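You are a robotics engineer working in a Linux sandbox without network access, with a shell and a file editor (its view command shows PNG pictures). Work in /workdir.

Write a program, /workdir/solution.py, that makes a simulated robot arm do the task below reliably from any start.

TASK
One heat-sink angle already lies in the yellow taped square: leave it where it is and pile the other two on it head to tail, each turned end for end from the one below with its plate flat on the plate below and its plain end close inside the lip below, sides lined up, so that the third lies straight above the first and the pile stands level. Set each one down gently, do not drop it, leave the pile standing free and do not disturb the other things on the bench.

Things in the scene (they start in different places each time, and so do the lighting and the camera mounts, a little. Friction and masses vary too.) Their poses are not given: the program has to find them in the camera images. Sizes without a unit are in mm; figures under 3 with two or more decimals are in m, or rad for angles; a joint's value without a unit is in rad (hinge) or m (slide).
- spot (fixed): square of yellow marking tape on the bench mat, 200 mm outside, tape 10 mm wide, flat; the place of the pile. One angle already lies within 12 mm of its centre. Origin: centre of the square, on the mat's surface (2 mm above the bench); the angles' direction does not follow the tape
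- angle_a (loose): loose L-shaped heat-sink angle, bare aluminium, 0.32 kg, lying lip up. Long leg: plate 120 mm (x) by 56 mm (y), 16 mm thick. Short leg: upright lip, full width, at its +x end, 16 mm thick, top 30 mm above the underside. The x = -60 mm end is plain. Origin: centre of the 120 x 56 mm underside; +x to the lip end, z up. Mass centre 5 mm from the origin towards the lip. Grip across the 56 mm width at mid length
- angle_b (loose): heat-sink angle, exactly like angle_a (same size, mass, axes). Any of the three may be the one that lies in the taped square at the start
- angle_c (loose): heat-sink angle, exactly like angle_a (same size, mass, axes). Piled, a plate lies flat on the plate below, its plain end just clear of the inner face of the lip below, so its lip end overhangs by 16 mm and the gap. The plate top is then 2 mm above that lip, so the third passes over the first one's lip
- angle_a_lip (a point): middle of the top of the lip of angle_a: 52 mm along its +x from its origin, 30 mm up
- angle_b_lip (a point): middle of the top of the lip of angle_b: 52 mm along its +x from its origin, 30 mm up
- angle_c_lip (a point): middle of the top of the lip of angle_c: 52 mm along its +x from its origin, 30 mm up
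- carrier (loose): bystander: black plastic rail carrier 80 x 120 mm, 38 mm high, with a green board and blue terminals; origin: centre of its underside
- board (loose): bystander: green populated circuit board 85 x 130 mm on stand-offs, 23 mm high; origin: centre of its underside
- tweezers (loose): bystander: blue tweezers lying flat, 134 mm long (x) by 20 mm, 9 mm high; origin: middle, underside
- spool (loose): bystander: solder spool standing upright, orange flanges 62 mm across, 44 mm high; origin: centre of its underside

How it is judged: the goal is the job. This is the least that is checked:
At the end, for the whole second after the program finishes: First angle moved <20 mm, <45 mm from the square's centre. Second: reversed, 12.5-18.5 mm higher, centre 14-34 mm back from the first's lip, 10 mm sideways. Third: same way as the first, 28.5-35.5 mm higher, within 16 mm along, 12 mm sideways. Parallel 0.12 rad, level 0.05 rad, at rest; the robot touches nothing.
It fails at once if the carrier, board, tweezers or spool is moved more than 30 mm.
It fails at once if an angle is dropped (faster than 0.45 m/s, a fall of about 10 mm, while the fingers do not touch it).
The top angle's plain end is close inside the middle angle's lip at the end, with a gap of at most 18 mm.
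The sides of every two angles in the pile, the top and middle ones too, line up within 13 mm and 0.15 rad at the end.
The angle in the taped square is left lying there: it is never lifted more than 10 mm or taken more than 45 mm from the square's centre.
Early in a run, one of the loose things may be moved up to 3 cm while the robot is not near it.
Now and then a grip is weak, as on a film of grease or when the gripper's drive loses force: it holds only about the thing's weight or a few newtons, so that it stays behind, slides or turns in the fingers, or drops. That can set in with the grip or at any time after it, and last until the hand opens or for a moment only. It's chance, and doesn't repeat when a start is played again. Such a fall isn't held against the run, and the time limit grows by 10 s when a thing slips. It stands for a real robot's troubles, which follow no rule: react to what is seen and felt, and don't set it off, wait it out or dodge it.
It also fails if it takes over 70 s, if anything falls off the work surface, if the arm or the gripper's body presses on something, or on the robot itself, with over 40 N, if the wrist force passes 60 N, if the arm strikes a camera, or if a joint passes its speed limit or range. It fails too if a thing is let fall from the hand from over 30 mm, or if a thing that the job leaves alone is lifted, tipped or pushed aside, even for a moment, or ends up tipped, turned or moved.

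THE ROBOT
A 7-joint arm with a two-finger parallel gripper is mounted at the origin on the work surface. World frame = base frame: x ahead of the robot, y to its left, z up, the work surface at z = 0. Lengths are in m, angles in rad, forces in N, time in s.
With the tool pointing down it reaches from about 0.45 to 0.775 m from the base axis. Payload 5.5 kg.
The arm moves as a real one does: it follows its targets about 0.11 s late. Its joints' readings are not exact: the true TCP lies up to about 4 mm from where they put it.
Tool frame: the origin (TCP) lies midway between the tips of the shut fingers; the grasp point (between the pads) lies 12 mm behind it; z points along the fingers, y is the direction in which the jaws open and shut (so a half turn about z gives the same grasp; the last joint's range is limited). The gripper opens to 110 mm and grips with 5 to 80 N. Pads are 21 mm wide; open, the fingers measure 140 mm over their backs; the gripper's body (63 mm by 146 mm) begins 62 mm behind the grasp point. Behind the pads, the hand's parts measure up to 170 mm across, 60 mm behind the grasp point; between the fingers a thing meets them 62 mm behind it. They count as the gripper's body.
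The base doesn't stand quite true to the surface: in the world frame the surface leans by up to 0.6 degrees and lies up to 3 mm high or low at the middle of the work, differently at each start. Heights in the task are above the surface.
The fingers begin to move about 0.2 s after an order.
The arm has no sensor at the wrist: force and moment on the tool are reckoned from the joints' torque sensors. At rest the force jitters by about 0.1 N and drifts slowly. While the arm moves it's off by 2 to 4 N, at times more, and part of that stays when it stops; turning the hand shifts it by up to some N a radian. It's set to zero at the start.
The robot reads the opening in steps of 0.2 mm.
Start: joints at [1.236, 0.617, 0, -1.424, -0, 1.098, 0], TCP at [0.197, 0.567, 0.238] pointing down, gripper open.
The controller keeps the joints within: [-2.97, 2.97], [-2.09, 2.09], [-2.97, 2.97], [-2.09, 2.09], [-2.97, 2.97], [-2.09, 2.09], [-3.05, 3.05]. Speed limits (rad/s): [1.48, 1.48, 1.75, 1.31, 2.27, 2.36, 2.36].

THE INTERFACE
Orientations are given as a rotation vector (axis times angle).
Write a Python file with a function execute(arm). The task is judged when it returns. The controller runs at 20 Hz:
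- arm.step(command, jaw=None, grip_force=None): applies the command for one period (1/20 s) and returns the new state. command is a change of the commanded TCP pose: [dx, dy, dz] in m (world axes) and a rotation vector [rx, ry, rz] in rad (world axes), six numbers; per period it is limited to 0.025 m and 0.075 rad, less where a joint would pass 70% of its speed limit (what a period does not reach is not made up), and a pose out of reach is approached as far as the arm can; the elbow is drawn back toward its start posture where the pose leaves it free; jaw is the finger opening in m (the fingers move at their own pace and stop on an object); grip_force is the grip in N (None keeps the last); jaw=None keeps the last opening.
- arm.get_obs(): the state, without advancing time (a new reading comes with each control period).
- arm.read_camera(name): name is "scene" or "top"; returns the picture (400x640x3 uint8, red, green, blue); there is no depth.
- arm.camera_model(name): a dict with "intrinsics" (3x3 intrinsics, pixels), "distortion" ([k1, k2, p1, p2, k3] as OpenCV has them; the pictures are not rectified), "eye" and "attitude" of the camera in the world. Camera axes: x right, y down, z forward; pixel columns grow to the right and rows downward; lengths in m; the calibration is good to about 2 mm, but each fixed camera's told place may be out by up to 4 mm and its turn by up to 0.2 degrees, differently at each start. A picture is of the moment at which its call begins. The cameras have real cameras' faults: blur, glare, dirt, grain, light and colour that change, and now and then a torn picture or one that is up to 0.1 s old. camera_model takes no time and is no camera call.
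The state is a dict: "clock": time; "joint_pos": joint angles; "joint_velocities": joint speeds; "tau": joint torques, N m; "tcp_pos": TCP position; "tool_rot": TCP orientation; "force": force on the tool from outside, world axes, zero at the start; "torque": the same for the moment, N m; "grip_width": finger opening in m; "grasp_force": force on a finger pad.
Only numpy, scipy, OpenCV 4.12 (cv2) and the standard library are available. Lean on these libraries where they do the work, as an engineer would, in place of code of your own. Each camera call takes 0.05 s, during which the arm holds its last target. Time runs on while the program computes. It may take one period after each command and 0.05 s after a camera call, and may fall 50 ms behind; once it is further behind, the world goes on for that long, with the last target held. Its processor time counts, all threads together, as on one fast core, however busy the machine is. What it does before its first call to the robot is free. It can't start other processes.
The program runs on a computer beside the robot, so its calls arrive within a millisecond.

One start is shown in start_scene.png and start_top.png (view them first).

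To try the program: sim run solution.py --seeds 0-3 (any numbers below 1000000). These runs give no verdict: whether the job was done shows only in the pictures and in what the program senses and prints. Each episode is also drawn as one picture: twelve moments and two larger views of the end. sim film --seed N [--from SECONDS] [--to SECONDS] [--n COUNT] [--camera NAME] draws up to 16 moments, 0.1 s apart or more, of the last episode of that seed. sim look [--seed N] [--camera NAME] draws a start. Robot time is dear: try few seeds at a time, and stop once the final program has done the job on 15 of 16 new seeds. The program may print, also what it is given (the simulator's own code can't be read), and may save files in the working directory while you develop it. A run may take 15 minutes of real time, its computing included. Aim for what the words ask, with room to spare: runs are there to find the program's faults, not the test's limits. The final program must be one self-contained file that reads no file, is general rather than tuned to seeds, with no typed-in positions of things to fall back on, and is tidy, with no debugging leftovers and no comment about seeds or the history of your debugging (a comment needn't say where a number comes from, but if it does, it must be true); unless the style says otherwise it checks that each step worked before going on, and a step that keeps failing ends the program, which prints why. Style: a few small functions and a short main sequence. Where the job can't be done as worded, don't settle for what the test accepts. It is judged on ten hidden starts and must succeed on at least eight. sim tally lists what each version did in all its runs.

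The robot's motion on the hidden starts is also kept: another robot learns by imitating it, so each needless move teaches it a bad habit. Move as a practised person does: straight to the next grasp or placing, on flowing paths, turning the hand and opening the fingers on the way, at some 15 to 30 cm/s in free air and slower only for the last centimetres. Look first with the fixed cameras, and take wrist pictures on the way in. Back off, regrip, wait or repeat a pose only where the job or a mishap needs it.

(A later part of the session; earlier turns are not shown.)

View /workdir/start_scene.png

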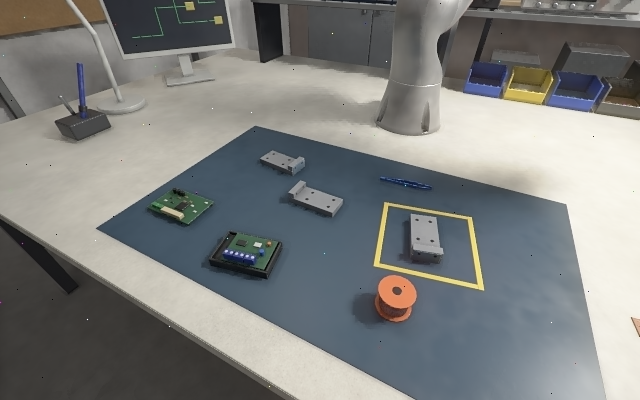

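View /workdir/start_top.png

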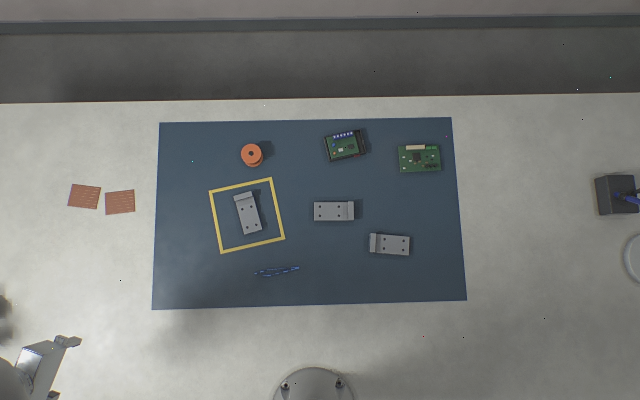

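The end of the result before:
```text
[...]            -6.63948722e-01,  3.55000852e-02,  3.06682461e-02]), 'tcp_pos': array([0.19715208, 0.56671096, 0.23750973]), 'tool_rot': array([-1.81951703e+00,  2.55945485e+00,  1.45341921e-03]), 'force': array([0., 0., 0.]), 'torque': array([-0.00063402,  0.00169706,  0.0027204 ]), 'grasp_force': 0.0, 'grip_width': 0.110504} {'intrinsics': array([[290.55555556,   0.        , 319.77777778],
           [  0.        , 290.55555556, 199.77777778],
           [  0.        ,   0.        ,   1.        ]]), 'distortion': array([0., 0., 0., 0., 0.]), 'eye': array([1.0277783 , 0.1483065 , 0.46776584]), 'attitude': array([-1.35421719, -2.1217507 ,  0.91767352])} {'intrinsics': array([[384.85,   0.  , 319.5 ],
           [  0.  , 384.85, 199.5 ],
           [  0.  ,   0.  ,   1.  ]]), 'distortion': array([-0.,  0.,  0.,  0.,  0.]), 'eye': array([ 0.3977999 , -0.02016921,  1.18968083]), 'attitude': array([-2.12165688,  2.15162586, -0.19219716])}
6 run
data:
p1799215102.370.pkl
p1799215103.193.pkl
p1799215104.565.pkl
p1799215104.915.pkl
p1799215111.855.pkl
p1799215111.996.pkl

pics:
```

```bash
cd /workdir; cat > v.py <<'E'
import pickle,glob,cv2,numpy as np
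fs=sorted(glob.glob('data/p*.pkl'))
T=[];S=[]
for f in fs:
    d=pickle.load(open(f,'rb'))
    T.append(cv2.resize(d['top'][0][100:320,140:490],None,fx=2.5,fy=2.5,interpolation=cv2.INTER_CUBIC))
    S.append(cv2.resize(d['scene'][0][100:380,130:580],None,fx=2,fy=2,interpolation=cv2.INTER_CUBIC))
for n,L in (('T',T),('S',S)):
    cv2.imwrite(f'{n}.png',np.vstack([np.hstack(L[i:i+2]) for i in range(0,6,2)])[...,::-1])
E
python3 v.py
```

View /workdir/T.png

View /workdir/S.png

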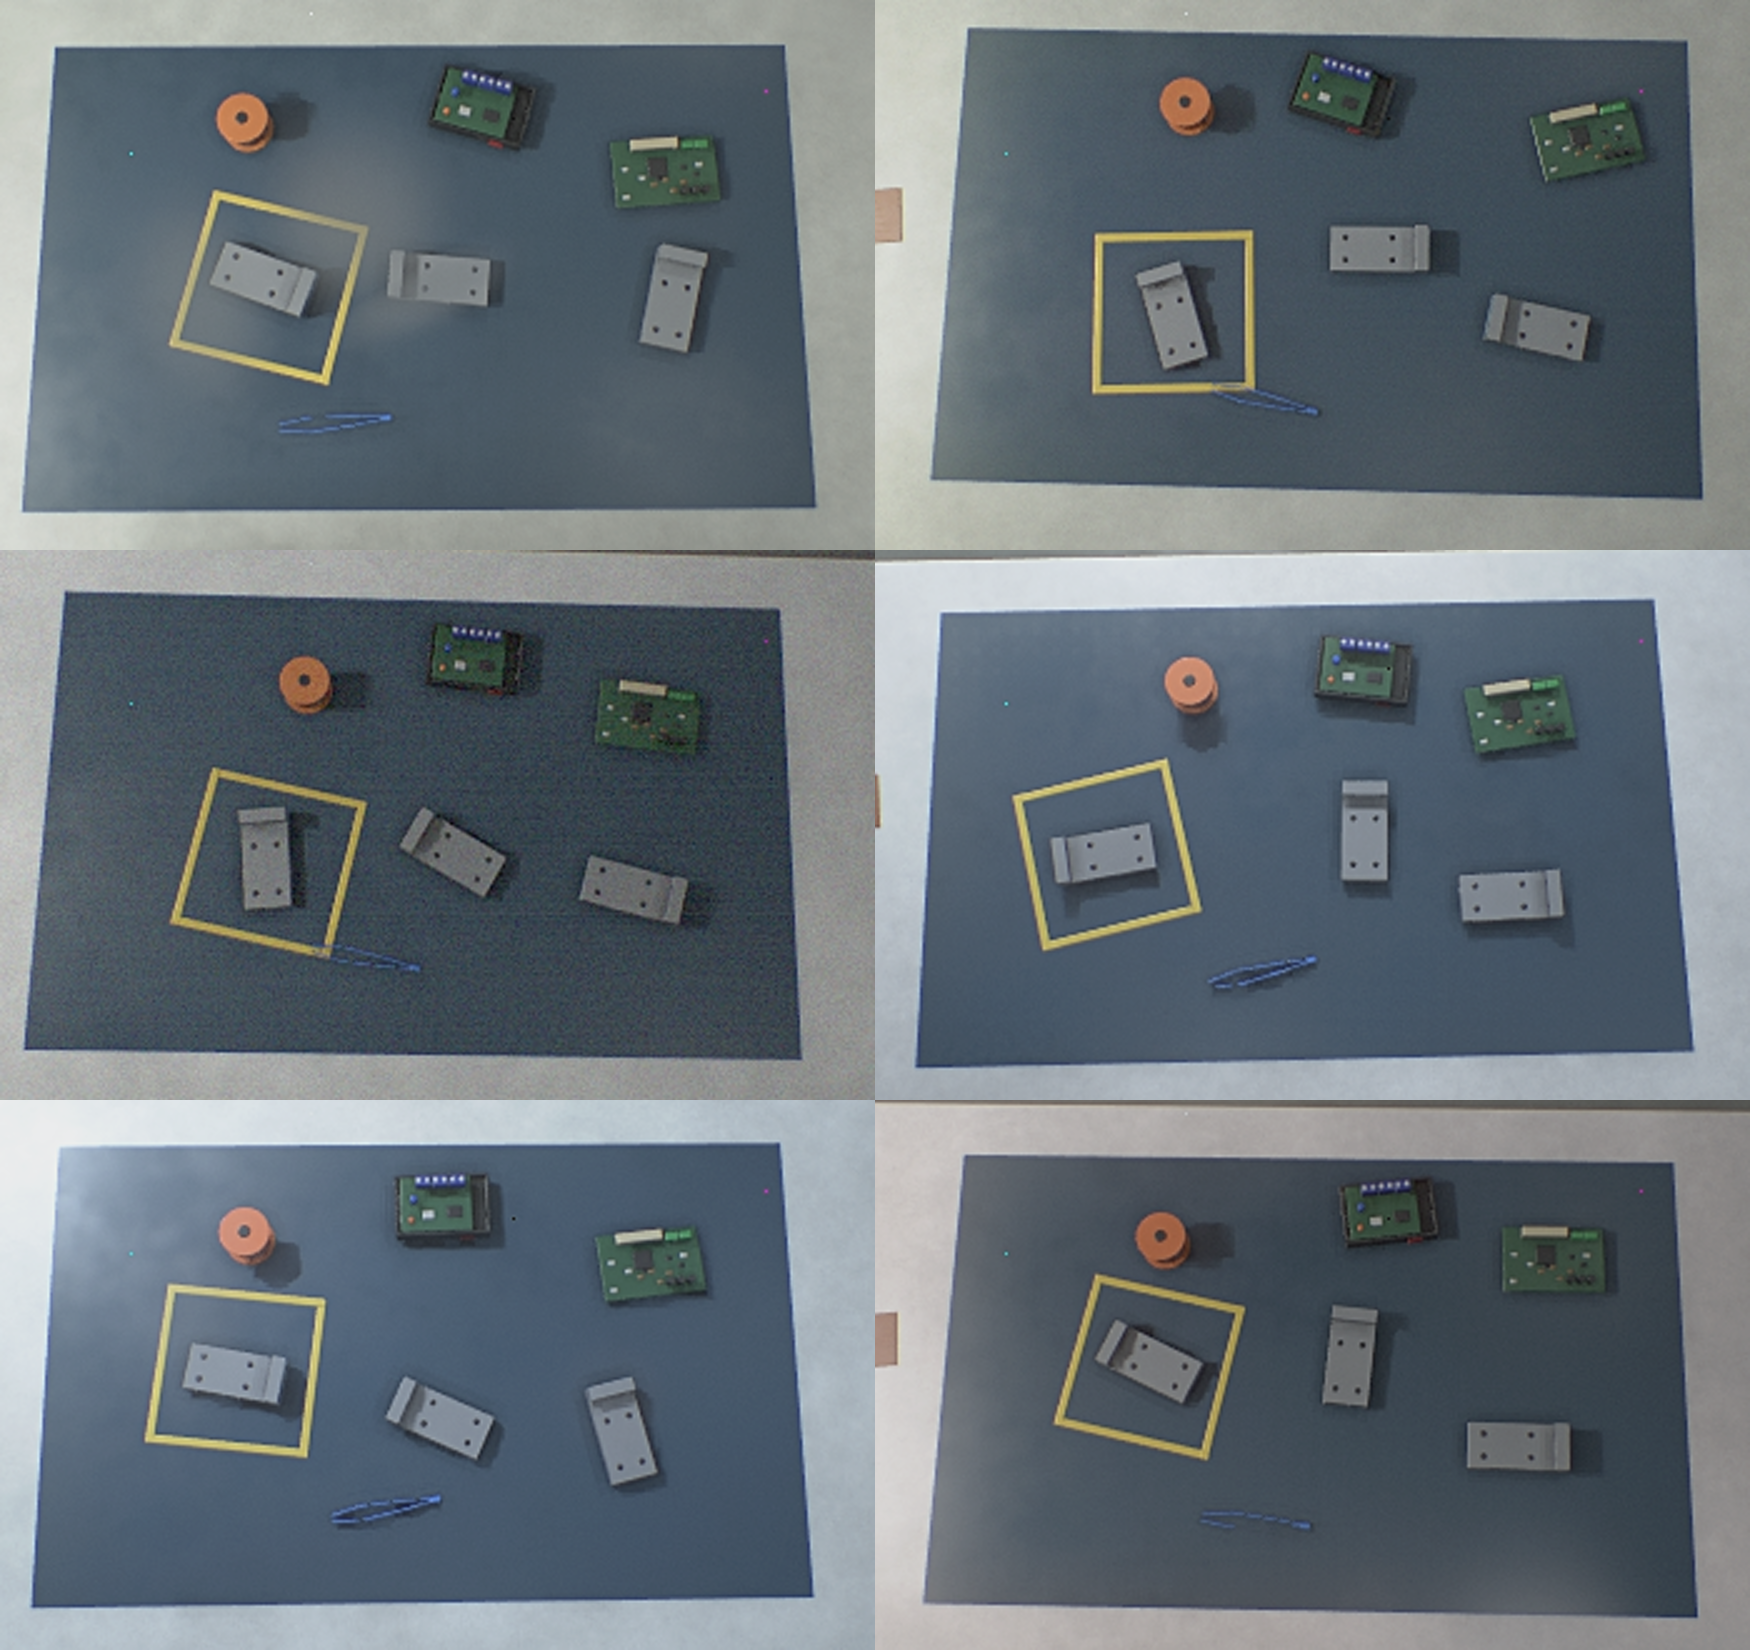

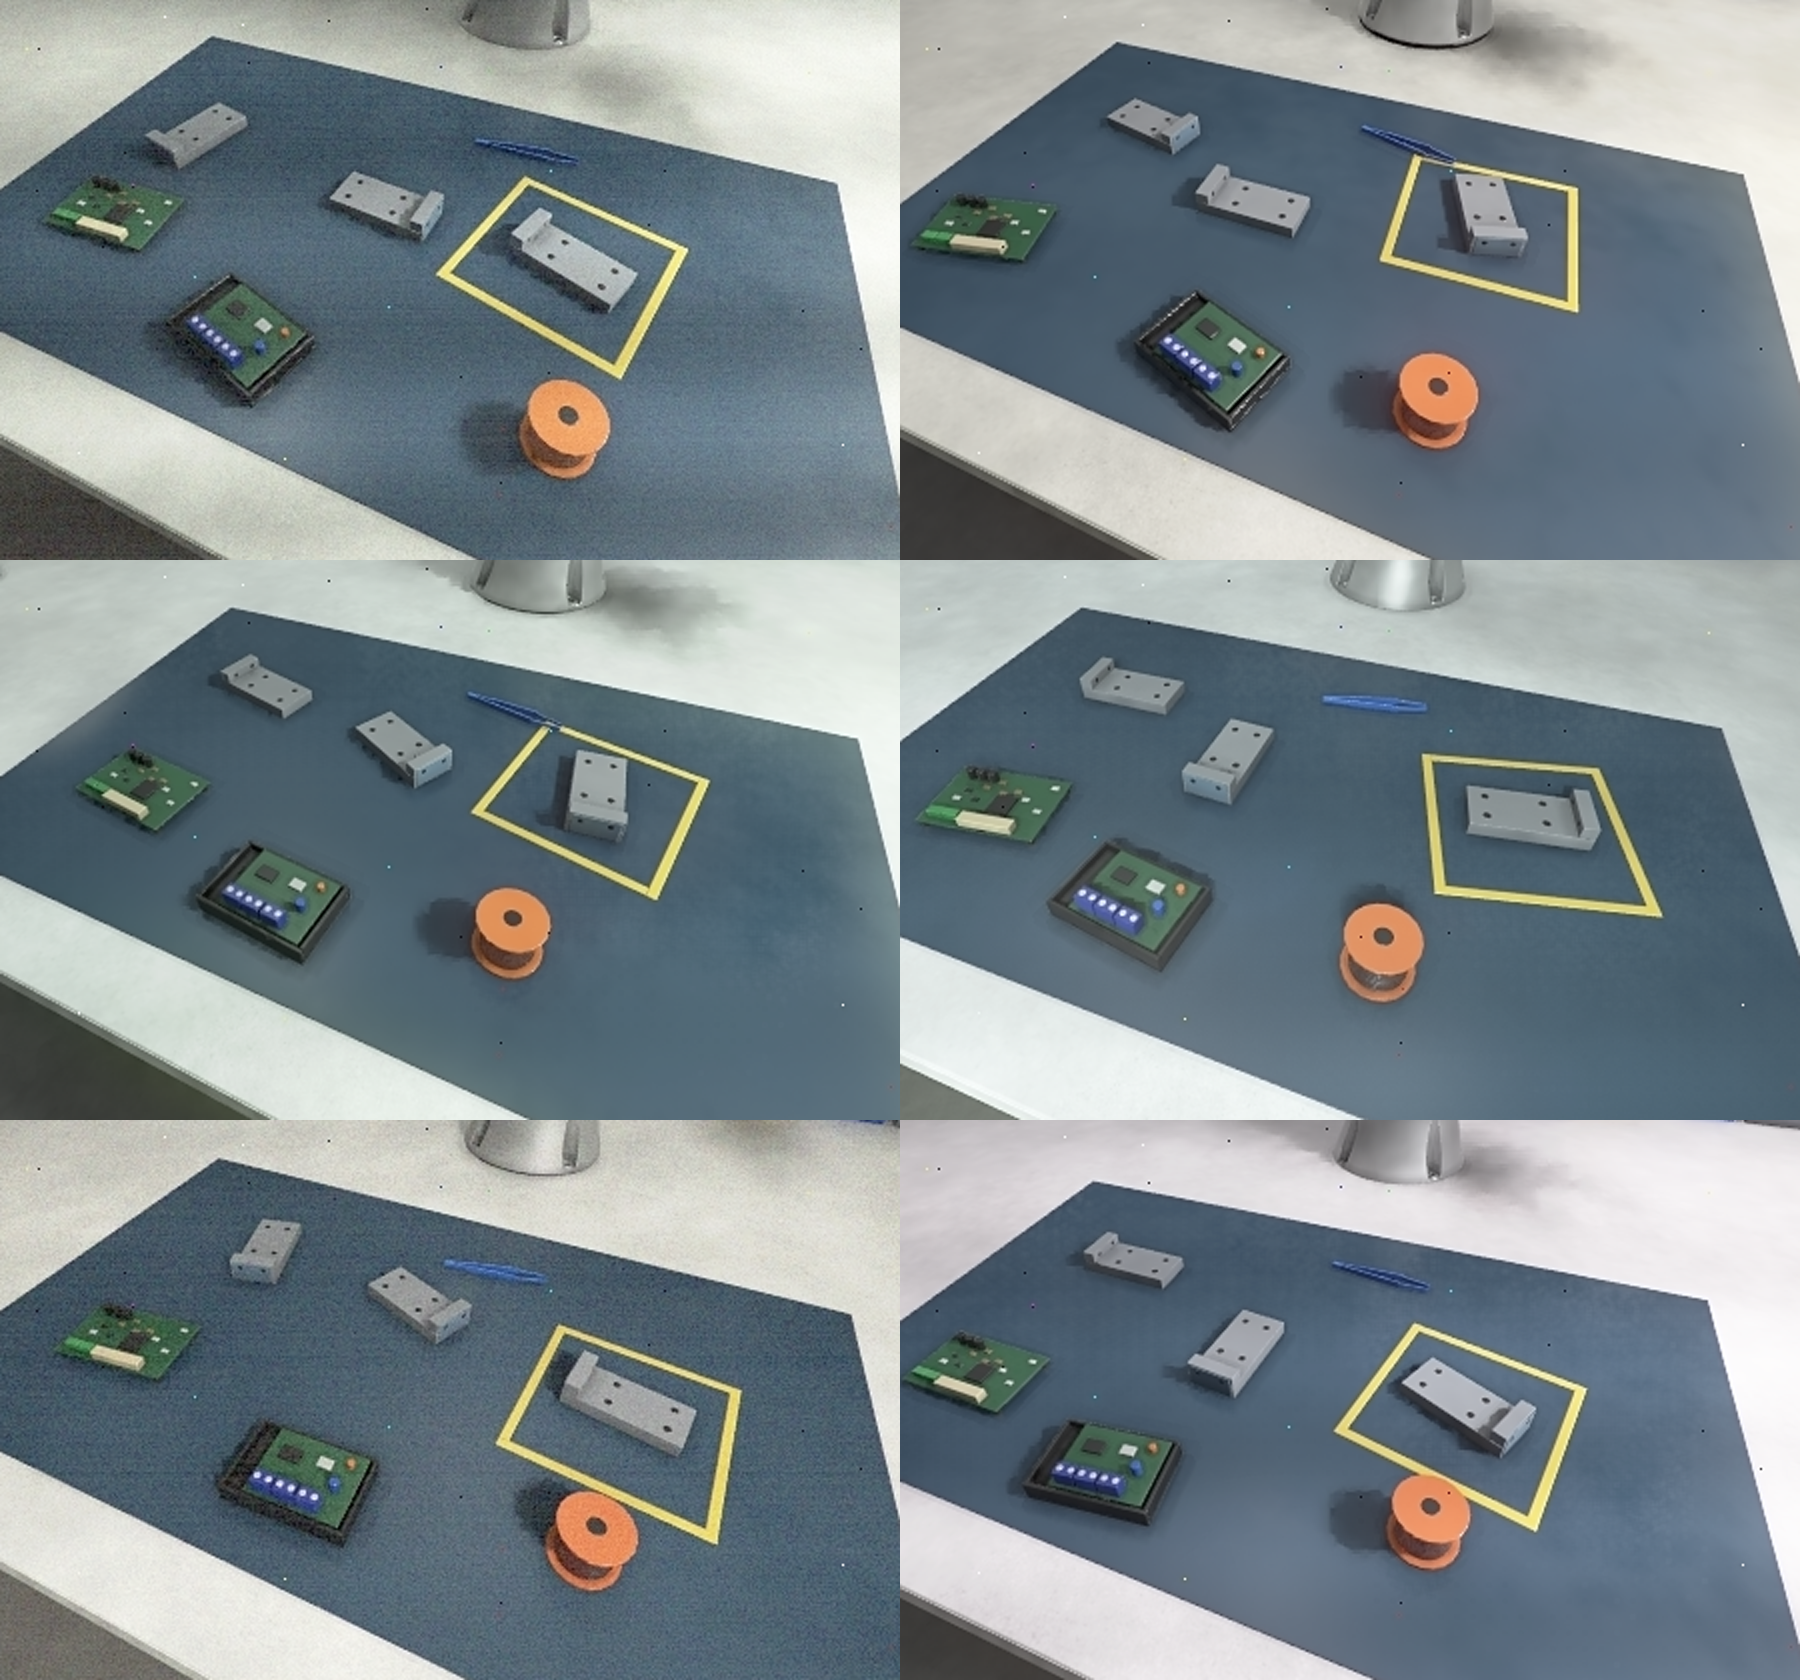

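```bash
cd /workdir; cat > v2.py <<'E'
import pickle,glob,cv2,numpy as np
from scipy.spatial.transform import Rotation as Rot
fs=sorted(glob.glob('data/p*.pkl'))
rows=[]
for f in [fs[1],fs[3]]:
    d=pickle.load(open(f,'rb'))
    for n in ('top','scene'):
        m=d[n+'_m'];im=np.mean(d[n],0).astype(np.float32)
        X,Y=np.meshgrid(np.arange(.66,.42,-.0005),np.arange(.35,-.4,-.0005),indexing='ij')
        P=(np.stack([X,Y,X*0+.018],-1)-m['eye'])@Rot.from_rotvec(m['attitude']).as_matrix()@m['intrinsics'].T
        uv=(P[...,:2]/P[...,2:]).astype(np.float32)
        rows.append(cv2.remap(im,uv,None,cv2.INTER_CUBIC))
cv2.imwrite('T.png',np.clip(np.vstack(rows)[...,::-1]*1.3,0,255))
E
python3 v2.py
```

View /workdir/T.png

```text
[ WARN:0@1.162] global loadsave.cpp:1063 imwrite_ Unsupported depth image for selected encoder is fallbacked to CV_8U.
```

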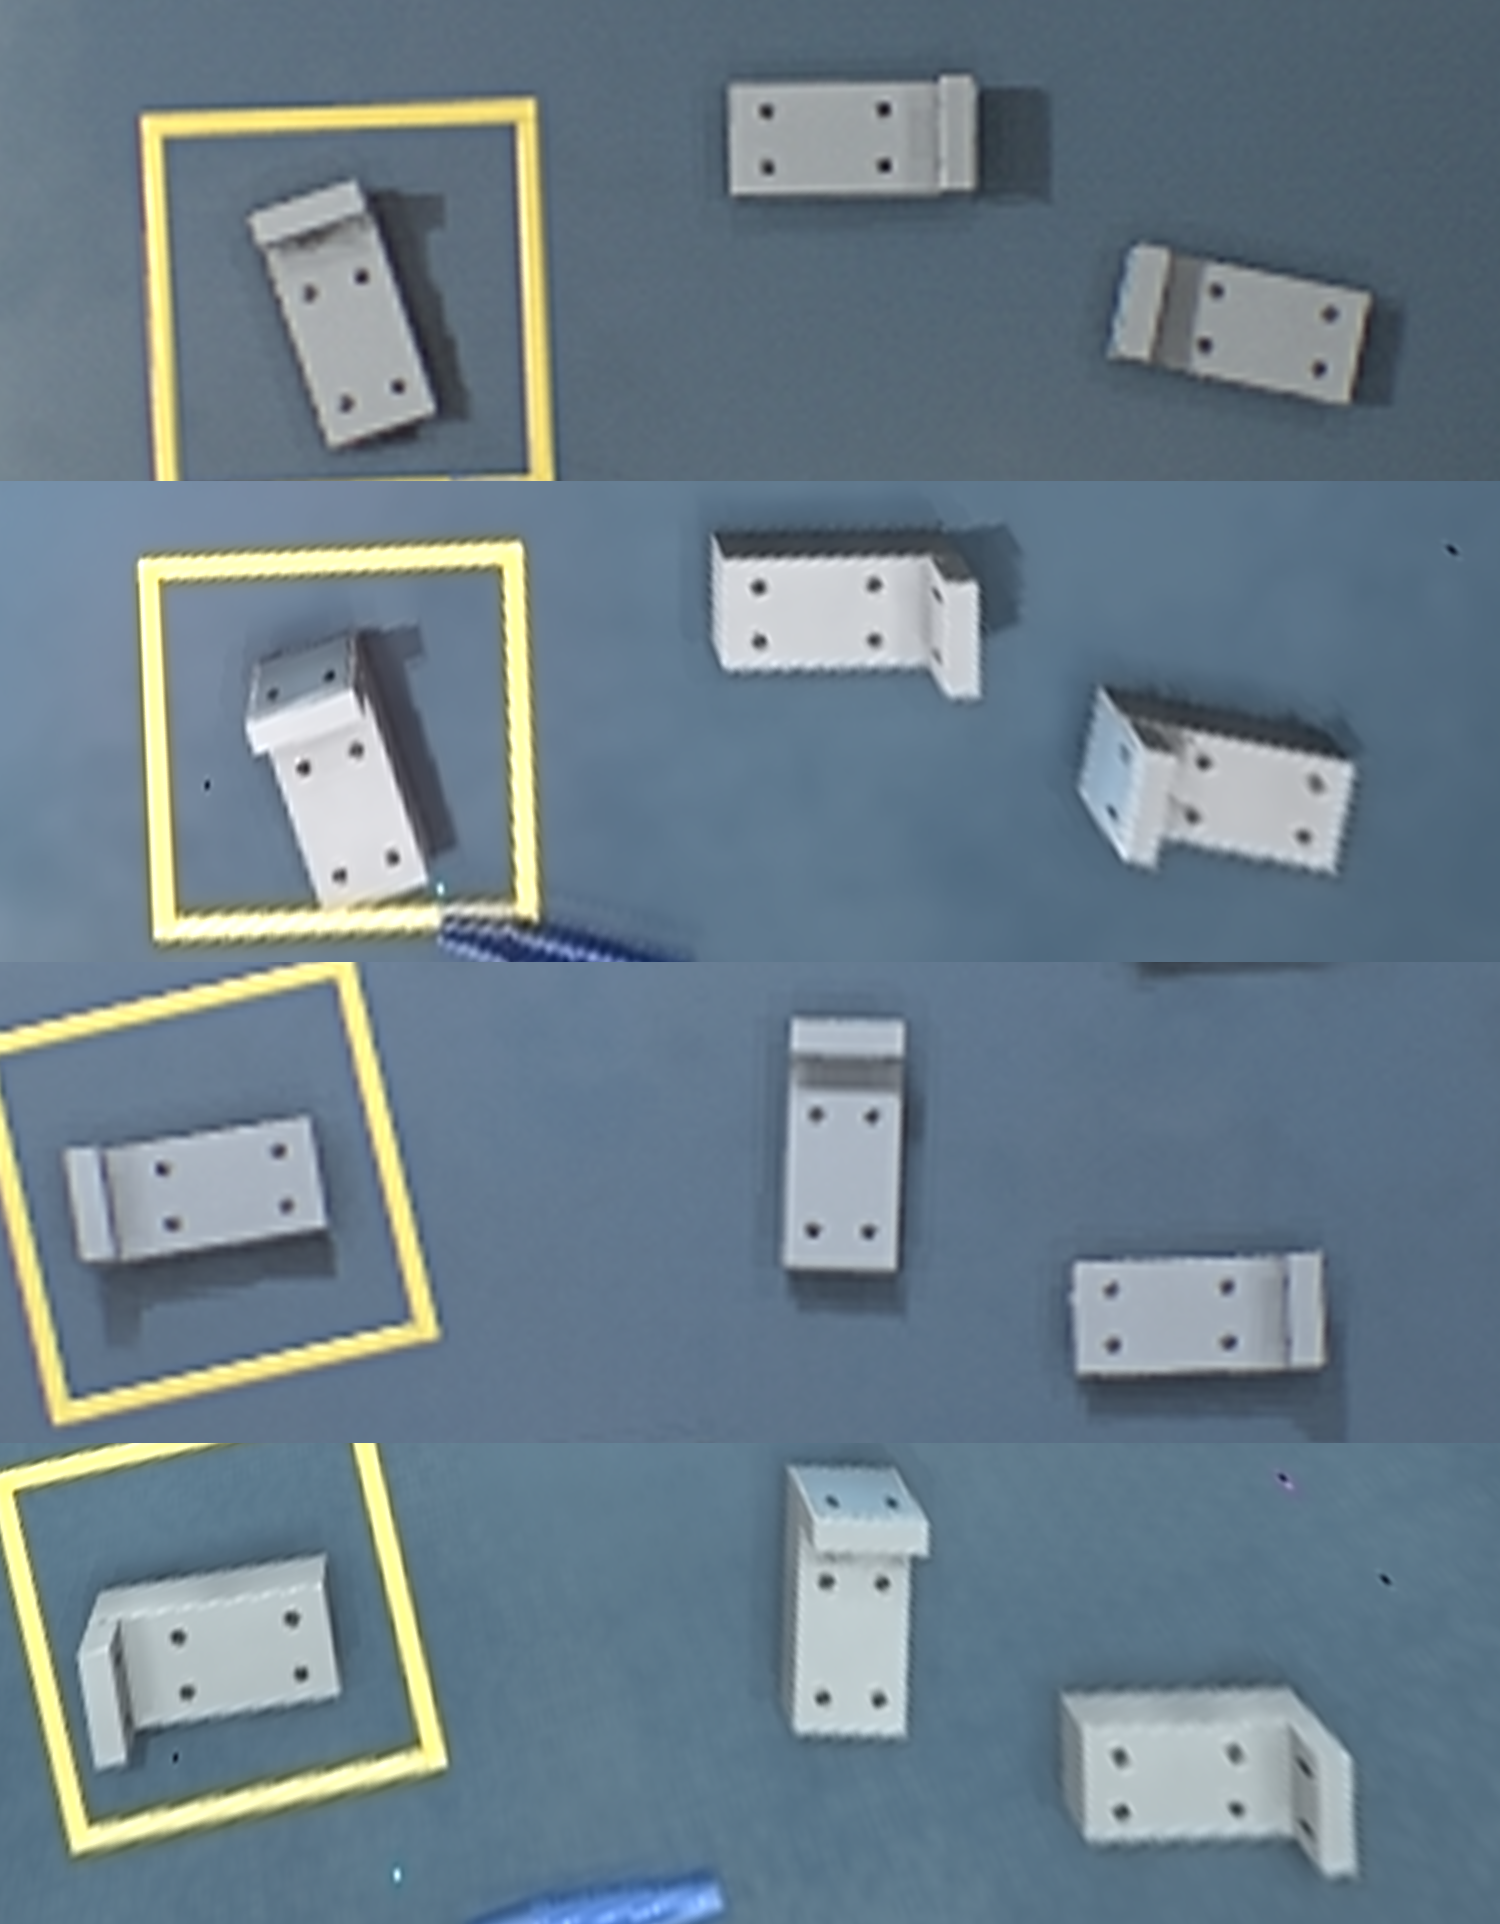

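```bash
cd /workdir; cat > vis.py <<'E'
"""Pile two heat-sink angles head to tail on the one that lies in the taped square.

Poses are 4x4 matrices in the world frame. The angles are found by fitting the edges
of their top faces and their holes to the pictures of the two fixed cameras.
"""
import cv2
import numpy as np
from scipy.spatial.transform import Rotation

cv2.setNumThreads(1)

# The angle, in its own frame (m).
HALF_LENGTH, HALF_WIDTH, PLATE, LIP_INNER, LIP_TOP = 0.060, 0.028, 0.016, 0.044, 0.030
HOLES = [(x, y) for x in (-0.042, 0.016) for y in (-0.014, 0.014)]
HOLE_RADIUS = 0.0035
MAT = 0.002

# How far a fit may stray from its guess: x, y, z, roll, pitch, yaw.
FLAT = np.array([0.01, 0.01, 1e-6, 1e-6, 1e-6, 0.1])
HELD = np.array([0.01, 0.01, 1e-6, 1e-6, 0.1, 1e-6])
FREE = np.array([0.01, 0.01, 0.01, 0.1, 0.1, 0.1])
SEEN = 0.4          # least edge score of an angle that is really there


class Failure(Exception):
    """A step of the job did not work."""


# ---------------------------------------------------------------- geometry

def pose(x=0.0, y=0.0, z=0.0, roll=0.0, pitch=0.0, yaw=0.0):
    matrix = np.eye(4)
    matrix[:3, :3] = Rotation.from_euler("xyz", [roll, pitch, yaw]).as_matrix()
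    matrix[:3, 3] = x, y, z
    return matrix


def coords(matrix):
    """x, y, z, roll, pitch, yaw of a pose."""
    return np.r_[matrix[:3, 3], Rotation.from_matrix(matrix[:3, :3]).as_euler("xyz")]


def relative(frame, other):
    return np.linalg.inv(frame) @ other


def transform(frame, points):
    return points @ frame[:3, :3].T + frame[:3, 3]


def wrap(angle):
    return (angle + np.pi) % (2 * np.pi) - np.pi


def edge_model():
    """Points on the rims of the top faces and holes, and the way to the bright side."""
    x, y = HALF_LENGTH, HALF_WIDTH
    plate = [(LIP_INNER, y, PLATE), (-x, y, PLATE), (-x, -y, PLATE), (LIP_INNER, -y, PLATE)]
    lip = [(x, y, LIP_TOP), (LIP_INNER, y, LIP_TOP), (LIP_INNER, -y, LIP_TOP), (x, -y, LIP_TOP)]
    points, inward = [], []
    for corners in (np.array(plate), np.array(lip + lip[:1])):
        for a, b in zip(corners, corners[1:]):
            length = np.linalg.norm(b - a)
            for s in np.linspace(0.004, length - 0.004, round(length / 0.005)):
                points.append(a + (b - a) * s / length)
                inward.append(np.cross([0, 0, 1], b - a) / length)
    for hole in HOLES:
        for turn in np.arange(8) * np.pi / 4:
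            inward.append(np.array([np.cos(turn), np.sin(turn), 0]))
            points.append(np.r_[hole, PLATE] + HOLE_RADIUS * inward[-1])
    return np.array(points), np.array(inward)


EDGE_POINTS, EDGE_INWARD = edge_model()
EDGE_TANGENTS = np.cross(EDGE_INWARD, [0, 0, 1])


def angle_boxes(angle, margin):
    """An angle as boxes (frame, low corner, high corner) that can hide other things."""
    plate = (-HALF_LENGTH, -HALF_WIDTH, 0), (HALF_LENGTH, HALF_WIDTH, PLATE)
    lip = (LIP_INNER, -HALF_WIDTH, 0), (HALF_LENGTH, HALF_WIDTH, LIP_TOP)
    return [(angle, np.subtract(low, margin), np.add(high, margin)) for low, high in (plate, lip)]


# ---------------------------------------------------------------- vision

class Camera:
    """A fixed camera and the gradients of its latest picture."""

    def __init__(self, arm, name):
        model = arm.camera_model(name)
        self.arm, self.name = arm, name
        self.eye = np.array(model["eye"], float)
        self.intrinsics, self.distortion = model["intrinsics"], model["distortion"]
        self.matrix = self.intrinsics @ Rotation.from_rotvec(model["attitude"]).as_matrix().T

    def snap(self):
        self.picture = self.arm.read_camera(self.name)
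        if np.any(self.distortion):
            self.picture = cv2.undistort(self.picture, self.intrinsics, self.distortion)
        grey = self.picture.astype(np.float32) @ np.float32([0.6, 0.4, 0.0])
        grey = cv2.GaussianBlur(grey, (0, 0), 0.6)
        level = 8 * (cv2.blur(grey, (9, 9)) + 20)
        self.gradient = cv2.merge([cv2.Sobel(grey, -1, 1, 0) / level,
                                   cv2.Sobel(grey, -1, 0, 1) / level])

    def project(self, points):
        rays = (points - self.eye) @ self.matrix.T
        return (rays[..., :2] / rays[..., 2:]).astype(np.float32)

    def hidden(self, points, boxes):
        """Which points have one of the boxes between them and the camera."""
        mask = np.zeros(len(points), bool)
        for frame, low, high in boxes:
            start = (points - frame[:3, 3]) @ frame[:3, :3]
            ray = (self.eye - points) @ frame[:3, :3] + 1e-12
            a, b = (low - start) / ray, (high - start) / ray
            mask |= np.maximum(np.minimum(a, b).max(1), 0) < np.maximum(a, b).min(1)
        return mask

    def edges(self, angle, boxes):
        """The visible model points of an angle: own coordinates, pixels and pixel normals."""
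        points = transform(angle, EDGE_POINTS)
        keep = ~self.hidden(points, boxes + angle_boxes(angle, -0.0005))
        pixels = self.project(points[keep])
        along = self.project(transform(angle, (EDGE_POINTS + 0.002 * EDGE_TANGENTS)[keep])) - pixels
        normals = along[:, ::-1] * np.float32([1, -1])
        return EDGE_POINTS[keep], pixels, normals / np.linalg.norm(normals, axis=1, keepdims=True)

    def contrast(self, pixels, normals):
        """Edge strength (-1 to 1) along the normals, for rows of pixels."""
        if not len(normals):
            return np.zeros(pixels.shape[:2])
        gradient = cv2.remap(self.gradient, pixels, None, cv2.INTER_LINEAR)
        slope = gradient[..., 0] * normals[:, 0] + gradient[..., 1] * normals[:, 1]
        return slope / (np.abs(slope) + 0.05)


def scan(cameras, angle, boxes, reach):
    """Slide the model over a level grid; return the best pose and its edge score."""
    steps = np.arange(-reach, reach + 1e-6, 0.003)
    shifts = np.stack(np.meshgrid(steps, steps, [0.0]), -1).reshape(-1, 1, 3)
    strengths = []
    for camera in cameras:
        points, _, normals = camera.edges(angle, boxes)
        strengths.append(camera.contrast(camera.project(transform(angle, points) + shifts), normals))
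    strengths = np.hstack(strengths)
    scores = strengths.sum(1) / max(strengths.shape[1], 30)
    return pose(*shifts[scores.argmax(), 0]) @ angle, scores.max()


def fit(cameras, guess, boxes, freedom):
    """Pull the model onto the nearest edges (Gauss-Newton); return the pose and its edge score."""
    offsets = np.linspace(-2.5, 2.5, 21, dtype=np.float32)[:, None]
    nudges = [pose(*step) for step in 1e-3 * np.eye(6)]
    angle, total = guess, np.zeros(6)
    for window in (2.0, 2.0, 1.5, 1.0, 1.0, 0.7, 0.7):
        hessian, pull = np.diag(freedom ** -2), -total / freedom ** 2
        for camera in cameras:
            points, pixels, normals = camera.edges(angle, boxes)
            profile = camera.contrast(pixels + offsets[..., None] * normals, normals).clip(0.0, None)
            peaks = profile ** 8 * np.exp(-0.5 * (offsets / window) ** 2) + 1e-20
            error = (peaks * offsets).sum(0) / peaks.sum(0)
            weight = 10 * profile.max(0) ** 2 / (1 + (2 * error / window) ** 2)
            jacobian = 1e3 * np.array([
                ((camera.project(transform(angle @ nudge, points)) - pixels) * normals).sum(1)
                for nudge in nudges])
            hessian += (jacobian * weight) @ jacobian.T
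            pull += jacobian @ (weight * error)
        step = np.linalg.solve(hessian, pull)
        angle, total = angle @ pose(*step), total + step
    return scan(cameras, angle, boxes, 0.0)


def best(results):
    return max(results, key=lambda result: result[1])


def bird_view(camera, height):
    """The arm's side of the bench as a map with 4 mm cells: world points and colours."""
    grid = np.stack(np.meshgrid(np.arange(0.25, 0.9, 0.004), np.arange(-0.6, 0.6, 0.004), [height]), -1)[:, :, 0]
    return grid, cv2.remap(camera.picture, camera.project(grid), None, cv2.INTER_LINEAR)


def grey_patches(top, count):
    """Poses of the patches in the top picture that look most like a grey plate on the mat."""
    grid, colours = bird_view(top, MAT + PLATE)
    greyness = colours.min(2).astype(np.float32)
    yaws = np.arange(18) * np.pi / 18
    matches = []
    for yaw in yaws:
        plate, surround = np.zeros((2, 41, 41), np.float32)
        for canvas, border in ((plate, 0), (surround, 7)):
            size = (2 * HALF_LENGTH / 0.004 + border, 2 * HALF_WIDTH / 0.004 + border)
            corners = cv2.boxPoints(((20, 20), size, np.degrees(yaw)))
            cv2.fillConvexPoly(canvas, corners.round().astype(np.int32), 1.0)
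        surround -= plate
        matches.append(cv2.filter2D(greyness, -1, plate / plate.sum() - surround / surround.sum()))
    match, turn = np.max(matches, 0), np.argmax(matches, 0)
    match[cv2.blur(greyness, (61, 61)) > 1e9] = 0
    patches = []
    for _ in range(count):
        row, column = np.unravel_index(match.argmax(), match.shape)
        patches.append(pose(*grid[row, column, :2], MAT, yaw=yaws[turn[row, column]]))
        cv2.circle(match, (int(column), int(row)), 15, -1.0, -1)
    return patches
E
cat > t1.py <<'E'
from vis import *
import pickle,glob,time
np.set_printoptions(precision=1,suppress=True,linewidth=150)
class A:
    def __init__(s,d):s.d=d;s.i=0
    def camera_model(s,n):return s.d[n+'_m']
    def read_camera(s,n):return s.d[n][s.i]
U=np.array([1e3]*3+[57.3]*3)
for f in sorted(glob.glob('data/p*.pkl')):
    a=A(pickle.load(open(f,'rb')));top=Camera(a,'top');sc=Camera(a,'scene')
    t=time.time();top.snap();sc.snap();t1=time.time();ps=grey_patches(top,6);t2=time.time()
    print(f,t1-t,t2-t1)
    for p in ps:
        t=time.time()
        r=[fit([top],scan([top],p@pose(yaw=y),[],.009)[0],[],FLAT) for y in (0,np.pi)]
        q,s=best(r);t=time.time()-t
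        q2,s2=fit([sc],scan([sc],q,[],.024)[0],[],FLAT)
        print(coords(q)*U,'%.2f %.2f | %.2f'%(r[0][1],r[1][1],s2),(coords(q2)-coords(q))*U,'%.3f'%t)
E
OMP_NUM_THREADS=1 python3 t1.py
```

```text
data/p1799215102.370.pkl 0.026614904403686523 0.1287081241607666
[901.3 115.9   2.   -0.   -0.   93.6] 0.18 0.17 | 0.15 [ 3.   5.1  0.   0.   0.  -3.7] 0.022
[907.4 259.3   2.   -0.    0.  103. ] 0.17 0.17 | 0.08 [ -3.8 -13.5  -0.   -0.   -0.  -12.1] 0.021
[904.7 311.1   2.    0.    0.  -85. ] 0.17 0.17 | 0.02 [ -1.1 -24.1   0.    0.    0.   -0.1] 0.022
[904.4 173.4   2.    0.    0.  -85. ] 0.16 0.17 | 0.15 [-0.1  4.2 -0.  -0.  -0.  -4.8] 0.021
[902.1 372.    2.   -0.   -0.   93.1] 0.17 0.16 | 0.00 [-21. -24.   0.   0.   0.   0.] 0.022
[901.1  61.3   2.    0.   -0.  -90.3] 0.18 0.18 | 0.15 [ 3.2 25.5 -0.  -0.   0.   0.4] 0.021
data/p1799215103.193.pkl 0.016679763793945312 0.11278128623962402
[897.1  61.9   2.   -0.   -0.   90. ] 0.19 0.19 | 0.16 [11.9  5.3 -0.   0.  -0.   0. ] 0.022
[897.3 120.3   2.   -0.   -0.   90.3] 0.19 0.19 | 0.17 [11.5  7.7 -0.   0.  -0.  -0.2] 0.022
[896.9  -8.3   2.   -0.    0.   91. ] 0.18 0.17 | 0.16 [ 12.2 -11.9   0.    0.    0.   -1.1] 0.021
[897.3 232.9   2.    0.    0.  -90.9] 0.18 0.18 | 0.15 [ 11.3 -27.3  -0.   -0.    0.    1.1] 0.022
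[897.5 295.6   2.   -0.   -0.   90.3] 0.19 0.19 | 0.07 [ 10.7 -23.9   0.   -0.    0.    0. ] 0.021
[897.2 -96.9   2.    0.   -0.  -90.5] 0.19 0.19 | 0.16 [11.9 -2.1 -0.  -0.   0.   0.8] 0.022
data/p1799215104.565.pkl 0.008661270141601562 0.11738729476928711
[902.3 200.6   2.    0.    0.  -90.4] 0.17 0.18 | 0.16 [  5.9 -11.1  -0.   -0.    0.    0.7] 0.023
[905.  311.4   2.    0.    0.  -85.8] 0.14 0.16 | 0.04 [ -8.3 -13.8   0.   -0.   -0.   11.3] 0.022
[902.8 375.    2.   -0.   -0.   92.1] 0.19 0.19 | 0.00 [-21.1 -21.    0.    0.    0.   -0. ] 0.022
[902.9  97.5   2.    0.    0.  -88.7] 0.16 0.18 | 0.16 [ 5.6 20.1 -0.  -0.  -0.  -1. ] 0.022
[901.7  13.6   2.   -0.   -0.   93.5] 0.19 0.17 | 0.17 [ 7.2 -1.  -0.   0.   0.  -3.5] 0.022
[902.6 243.6   2.   -0.   -0.   89.9] 0.19 0.19 | 0.15 [  5.5 -25.3   0.   -0.   -0.    0.4] 0.022
data/p1799215104.915.pkl 0.009865045547485352 0.11907839775085449
[ 483.5 -247.8    2.     0.    -0.   -88.4] 0.54 0.79 | 0.66 [ 7.7 -3.1 -0.  -0.   0.  -0.1] 0.023
[545.4 250.7   2.   -0.   -0.   99.2] 0.79 0.51 | 0.68 [ 6.8 -7.8 -0.   0.   0.   0. ] 0.022
[ 890.9 -208.     2.    -0.    -0.    91.4] 0.18 0.17 | 0.15 [ 20.  -14.6   0.    0.    0.   -1.5] 0.022
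[567.4 -71.4   2.   -0.   -0.   -1.7] 0.80 0.57 | 0.74 [ 7.5 -4.6  0.  -0.   0.   0. ] 0.022
[ 907.3 -143.9    2.     0.     0.   -90.2] 0.18 0.18 | 0.17 [23.7 14.9 -0.  -0.   0.   0.4] 0.022
[893.  -50.9   2.    0.    0.  -86.9] 0.14 0.16 | 0.15 [17.8 11.7  0.  -0.  -0.  -2.9] 0.022
data/p1799215111.855.pkl 0.008235931396484375 0.11408019065856934
[894.8  74.8   2.   -0.   -0.   89.8] 0.17 0.17 | 0.17 [ 14.6 -12.2  -0.    0.   -0.    0.4] 0.023
[895.5 152.8   2.   -0.   -0.   89.9] 0.16 0.16 | 0.16 [ 13.6 -15.7  -0.    0.   -0.    0.2] 0.022
[894.2  12.9   2.    0.   -0.  -90.9] 0.18 0.19 | 0.17 [15.4 22.  -0.  -0.   0.   1.3] 0.022
[893.6 -45.6   2.   -0.   -0.   89.9] 0.18 0.18 | 0.17 [16.2 -2.7 -0.   0.   0.   0.3] 0.022
[895.9 217.5   2.   -0.   -0.   89.9] 0.17 0.16 | 0.13 [ 12.8 -26.5  -0.    0.   -0.    0.5] 0.021
[ 893.2 -105.3    2.     0.    -0.   -90.8] 0.18 0.18 | 0.17 [ 17.  -11.1  -0.   -0.    0.    1.1] 0.022
data/p1799215111.996.pkl 0.007941484451293945 0.11273884773254395
[893.9 357.6   2.    0.    0.  -90.7] 0.18 0.18 | 0.01 [-26.9 -16.    0.    0.    0.    0. ] 0.022
[908.6 288.9   2.   -0.    0.   91.3] 0.18 0.18 | 0.06 [ -2.5 -24.1  -0.   -0.    0.   -0.7] 0.021
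[892.9 224.    2.    0.    0.  -90.4] 0.17 0.17 | 0.14 [ 13.6 -22.8  -0.   -0.    0.    0.7] 0.020
[892.7  38.2   2.   -0.   -0.   90.1] 0.18 0.17 | 0.16 [ 14.1 -12.   -0.    0.   -0.   -0.2] 0.021
[892.3 -29.9   2.   -0.   -0.   90. ] 0.20 0.19 | 0.16 [14.6 -6.4 -0.   0.   0.  -0.1] 0.021
[908.3 147.3   2.   -0.    0.   90.4] 0.18 0.16 | 0.16 [ -1.5 -21.7  -0.    0.    0.   -0.3] 0.021
```

```bash
cd /workdir; python3 - <<'E'
s=open('vis.py').read()
s=s.replace("""    greyness = colours.min(2).astype(np.float32)
""","""    greyness = cv2.morphologyEx(colours.min(2), cv2.MORPH_TOPHAT, np.ones((25, 25), np.uint8))
    greyness = greyness.astype(np.float32)
""").replace("    match[cv2.blur(greyness, (61, 61)) > 1e9] = 0\n","")
open('vis.py','w').write(s)
E
OMP_NUM_THREADS=1 python3 t1.py
```

```text
data/p1799215102.370.pkl 0.024790525436401367 0.12259221076965332
[905.6 400.5   2.    0.    0.  -84.4] 0.14 0.14 | 0.00 [-24. -24.   0.   0.   0.   0.] 0.022
[901.4 116.3   2.   -0.   -0.   93.7] 0.18 0.17 | 0.15 [ 2.9  4.7  0.   0.  -0.  -3.8] 0.021
[907.4 259.3   2.   -0.    0.  103. ] 0.17 0.17 | 0.08 [ -3.8 -13.5  -0.   -0.   -0.  -12.1] 0.021
[904.4 172.8   2.    0.    0.  -85. ] 0.16 0.17 | 0.17 [ -0.1 -24.6  -0.   -0.   -0.   -4.7] 0.021
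[901.   39.9   2.   -0.    0.   90.4] 0.18 0.18 | 0.16 [  3.4 -18.   -0.    0.    0.   -0.5] 0.020
[900.6 -43.1   2.    0.    0.  -90.8] 0.18 0.19 | 0.18 [  3.8 -16.9  -0.   -0.   -0.    0.9] 0.021
data/p1799215103.193.pkl 0.012533903121948242 0.1090846061706543
[897.5 404.2   2.    0.   -0.  -90.7] 0.17 0.18 | 0.00 [-24.  -20.8   0.   -0.   -0.   -0. ] 0.021
[897.1  61.9   2.   -0.   -0.   90. ] 0.19 0.19 | 0.16 [11.9  5.3 -0.   0.  -0.   0. ] 0.021
[897.3 120.3   2.   -0.   -0.   90.3] 0.19 0.19 | 0.17 [11.5  7.7 -0.   0.  -0.  -0.2] 0.021
[897.5 296.6   2.   -0.   -0.   90.3] 0.19 0.19 | 0.07 [ 10.6 -24.    0.   -0.   -0.    0.2] 0.018
[896.9  -8.3   2.   -0.    0.   91. ] 0.18 0.17 | 0.16 [ 12.2 -11.9   0.    0.    0.   -1.1] 0.014
[897.3 232.8   2.    0.    0.  -90.9] 0.18 0.18 | 0.15 [ 11.3 -27.2  -0.   -0.    0.    1.1] 0.015
data/p1799215104.565.pkl 0.005136251449584961 0.07842111587524414
[902.6 398.7   2.   -0.   -0.   92.3] 0.19 0.19 | 0.00 [-24. -24.   0.   0.   0.  -0.] 0.015
[902.4 202.2   2.    0.    0.  -90.4] 0.17 0.18 | 0.16 [  5.9 -12.7  -0.   -0.    0.    0.7] 0.014
[905.  311.4   2.    0.    0.  -85.8] 0.14 0.16 | 0.04 [ -8.3 -13.8   0.   -0.   -0.   11.3] 0.013
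[902.9  97.5   2.    0.    0.  -88.7] 0.16 0.18 | 0.16 [ 5.6 20.1 -0.  -0.  -0.  -1. ] 0.013
[901.7  13.6   2.   -0.   -0.   93.5] 0.19 0.17 | 0.17 [ 7.2 -1.  -0.   0.   0.  -3.5] 0.016
[ 900.8 -392.7    2.     0.    -0.   -90.2] 0.18 0.20 | 0.18 [24.3  5.6  0.  -0.  -0.   0.7] 0.014
data/p1799215104.915.pkl 0.0054090023040771484 0.0762488842010498
[891.2 404.5   2.   -0.   -0.   90.8] 0.17 0.17 | 0.00 [-21.1 -24.    0.   -0.    0.   -0. ] 0.014
[ 907.3 -380.7    2.    -0.     0.    90.4] 0.18 0.17 | 0.20 [24.  19.1 -0.   0.  -0.  -0.3] 0.014
[ 483.5 -247.8    2.     0.    -0.   -88.4] 0.54 0.79 | 0.66 [ 7.7 -3.1 -0.  -0.   0.  -0.1] 0.014
[545.4 250.7   2.   -0.   -0.   99.2] 0.79 0.51 | 0.68 [ 6.8 -7.8 -0.   0.   0.   0. ] 0.015
[ 890.9 -208.     2.    -0.    -0.    91.4] 0.18 0.17 | 0.15 [ 20.  -14.6   0.    0.    0.   -1.5] 0.022
[907.8 -38.9   2.    0.    0.  -90.5] 0.17 0.18 | 0.15 [ 3.  -2.7 -0.  -0.   0.   0.6] 0.015
data/p1799215111.855.pkl 0.005815744400024414 0.07709264755249023
[894.8  74.8   2.   -0.   -0.   89.8] 0.17 0.17 | 0.17 [ 14.6 -12.2  -0.    0.   -0.    0.4] 0.014
[895.5 152.8   2.   -0.   -0.   89.9] 0.16 0.16 | 0.16 [ 13.6 -15.7  -0.    0.   -0.    0.2] 0.014
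[894.2  12.9   2.    0.   -0.  -90.9] 0.18 0.19 | 0.17 [15.4 22.  -0.  -0.   0.   1.3] 0.014
[893.6 -45.8   2.   -0.   -0.   89.9] 0.18 0.18 | 0.17 [16.2 -2.4 -0.   0.   0.   0.3] 0.013
[895.9 217.5   2.   -0.   -0.   89.9] 0.17 0.16 | 0.13 [ 12.8 -26.5  -0.    0.   -0.    0.5] 0.014
[ 891.6 -402.9    2.     0.    -0.   -90.6] 0.17 0.18 | 0.17 [19.7 10.3 -0.   0.   0.   0.9] 0.017
data/p1799215111.996.pkl 0.00601959228515625 0.07390975952148438
[894.1 398.    2.   -0.   -0.   90. ] 0.18 0.17 | 0.00 [-26.  -23.9   0.   -0.    0.   -0.5] 0.014
[893.7 331.8   2.   -0.   -0.   90. ] 0.18 0.18 | 0.01 [-27.9  21.5   0.   -0.    0.   -0.6] 0.013
[908.7 259.2   2.    0.    0.  -91. ] 0.18 0.18 | 0.09 [ -2.4 -24.7  -0.   -0.    0.    1.7] 0.017
[908.6 180.2   2.    0.    0.  -91.1] 0.19 0.19 | 0.17 [-2.   4.3 -0.  -0.   0.   1.3] 0.014
[892.7  38.2   2.   -0.   -0.   90.1] 0.18 0.17 | 0.16 [ 14.1 -12.   -0.    0.   -0.   -0.2] 0.014
[ 907.2 -410.5    2.    -0.     0.    90.5] 0.18 0.17 | 0.19 [16.8 20.1  0.   0.   0.  -0.8] 0.014
```

```bash
cd /workdir; python3 - <<'E'
s=open('vis.py').read()
s=s.replace("""    patches = []
""","""    radius = np.hypot(grid[..., 0], grid[..., 1])
    match[(radius < REACH[0]) | (radius > REACH[1])] = -1.0
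    patches = []
""").replace("MAT = 0.002\n","MAT = 0.002\nREACH = 0.40, 0.78  # distances from the base axis at which angles are looked for\n")
open('vis.py','w').write(s)
E
OMP_NUM_THREADS=1 python3 t1.py
```

```text
data/p1799215102.370.pkl 0.02438068389892578 0.12386083602905273
[ 547.7 -306.2    2.    -0.    -0.   -13. ] 0.54 0.78 | 0.64 [-10.1  -6.5   0.   -0.    0.   -0.3] 0.026
[ 574.4  191.4    2.     0.     0.  -110.3] 0.48 0.73 | 0.79 [-13.7  -2.5   0.   -0.   -0.    0.6] 0.023
[588.2 495.    2.    0.   -0.    0.6] 0.19 0.18 | 0.18 [13.7 -3.  -0.  -0.   0.  -1.3] 0.021
[573.6 -22.5   2.   -0.    0.   85. ] 0.69 0.49 | 0.79 [-12.   -4.8   0.    0.    0.    0.5] 0.022
[ 501.5 -295.     2.     0.     0.   166.9] 0.29 0.27 | 0.40 [ 10.4 -11.6   0.    0.   -0.   -0.5] 0.022
[ 603.4 -320.5    2.    -0.     0.   -14.5] 0.25 0.26 | 0.22 [-9.8 -4.6  0.  -0.   0.   2.4] 0.022
data/p1799215103.193.pkl 0.015291929244995117 0.11606216430664062
[591.  -75.4   2.   -0.    0.  -89.5] 0.60 0.78 | 0.77 [ 3.4  5.5  0.   0.  -0.   0.3] 0.022
[502.5 177.4   2.    0.    0.   18.3] 0.81 0.59 | 0.67 [ 4.2  2.9 -0.   0.  -0.   0.4] 0.022
[ 497.6 -270.4    2.    -0.     0.    78.5] 0.78 0.52 | 0.71 [ 6.2  6.9 -0.  -0.   0.   0.2] 0.023
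[594.6 489.1   2.    0.   -0.    0.9] 0.19 0.17 | 0.17 [10.5 -3.5  0.   0.  -0.  -0.3] 0.022
[ 269.8 -412.7    2.     0.    -0.    89.6] 0.20 0.19 | 0.13 [35.9 34.5 -0.   0.   0.   0.4] 0.022
[ 239.1  370.6    2.    -0.     0.  -163.5] 0.07 0.07 | 0.08 [ 31.1 -15.5  -0.    0.   -0.  -13.1] 0.022
data/p1799215104.565.pkl 0.007904052734375 0.11732792854309082
[534.  190.9   2.    0.    0.    5.2] 0.80 0.58 | 0.77 [-4.3  0.6  0.   0.   0.  -0. ] 0.022
[ 502.4 -262.1    2.     0.    -0.  -104.1] 0.52 0.78 | 0.68 [ 2.5  8.4  0.  -0.  -0.   0.6] 0.022
[545.  -39.8   2.   -0.    0.   60.6] 0.80 0.59 | 0.76 [-1.   3.2  0.   0.  -0.   0.2] 0.022
[595.9 494.2   2.    0.   -0.    1. ] 0.20 0.20 | 0.17 [16.7 -4.6  0.   0.   0.  -0.9] 0.022
[ 485.5  186.7    2.    -0.     0.  -175.5] 0.29 0.42 | 0.43 [18.   2.5  0.  -0.   0.   0.8] 0.022
[ 516.6 -206.9    2.     0.     0.  -105.7] 0.31 0.32 | 0.28 [-2.3 -9.1 -0.  -0.   0.   1.4] 0.023
data/p1799215104.915.pkl 0.011232137680053711 0.11023426055908203
[ 483.5 -247.8    2.     0.    -0.   -88.4] 0.54 0.79 | 0.66 [ 7.7 -3.1 -0.  -0.   0.  -0.1] 0.021
[545.4 250.7   2.   -0.   -0.   99.2] 0.79 0.51 | 0.68 [ 6.8 -7.8 -0.   0.   0.   0. ] 0.022
[567.4 -71.4   2.   -0.   -0.   -1.7] 0.80 0.57 | 0.74 [ 7.5 -4.6  0.  -0.   0.   0. ] 0.023
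[581.2 498.2   2.    0.   -0.    0.8] 0.21 0.20 | 0.20 [  7.8 -14.5   0.    0.    0.   -0.9] 0.022
[ 266.4 -383.     2.     0.     0.    89.3] 0.19 0.19 | 0.12 [32.5 14.7 -0.  -0.   0.   0.6] 0.021
[252.7 437.7   2.    0.    0.  148.1] 0.07 0.06 | 0.09 [26.1 -8.5 -0.  -0.   0.  -0.4] 0.022
data/p1799215111.855.pkl 0.013760089874267578 0.11423897743225098
[ 267.7 -390.9    2.     0.    -0.    89.5] 0.20 0.20 | 0.14 [32.  20.4 -0.   0.  -0.   1.5] 0.023
[514.3 -19.5   2.    0.    0.   65.4] 0.81 0.59 | 0.74 [ 3.  -0.9  0.   0.   0.   0.5] 0.021
[ 496.  -239.8    2.    -0.     0.    13.8] 0.79 0.58 | 0.69 [ 6.1 -0.1  0.  -0.   0.   0. ] 0.021
[ 573.   231.5    2.     0.     0.  -100.9] 0.50 0.74 | 0.78 [-0.4 -0.3  0.  -0.   0.   0.7] 0.022
[269.1 413.3   2.   -0.    0.  -89.8] 0.19 0.19 | 0.16 [ 19.5 -20.9  -0.    0.   -0.    0.5] 0.021
[589.7 492.3   2.    0.   -0.    0.3] 0.19 0.18 | 0.17 [-4.9 -4.5  0.   0.   0.  -0.3] 0.021
data/p1799215111.996.pkl 0.01112055778503418 0.11028861999511719
[ 493.9 -255.4    2.     0.    -0.   -91.2] 0.49 0.77 | 0.69 [-3.6 -4.   0.  -0.  -0.   0.3] 0.022
[603.6 -48.3   2.   -0.   -0.   -5.6] 0.56 0.80 | 0.65 [-3.1 -1.   0.  -0.   0.   0.5] 0.023
[593.5 202.8   2.   -0.   -0.   64.8] 0.80 0.50 | 0.79 [-3.8  1.6  0.   0.   0.   0. ] 0.021
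[ 264.3 -407.2    2.     0.     0.    89.5] 0.19 0.17 | 0.16 [18.8 -3.2 -0.  -0.  -0.   1.2] 0.022
[596.5 490.1   2.    0.   -0.    0.4] 0.19 0.18 | 0.17 [13.6  0.1  0.   0.   0.  -0.8] 0.023
[267.4 388.    2.   -0.    0.  -89.5] 0.18 0.19 | 0.15 [14.4 18.5 -0.   0.  -0.  -0.6] 0.022
```

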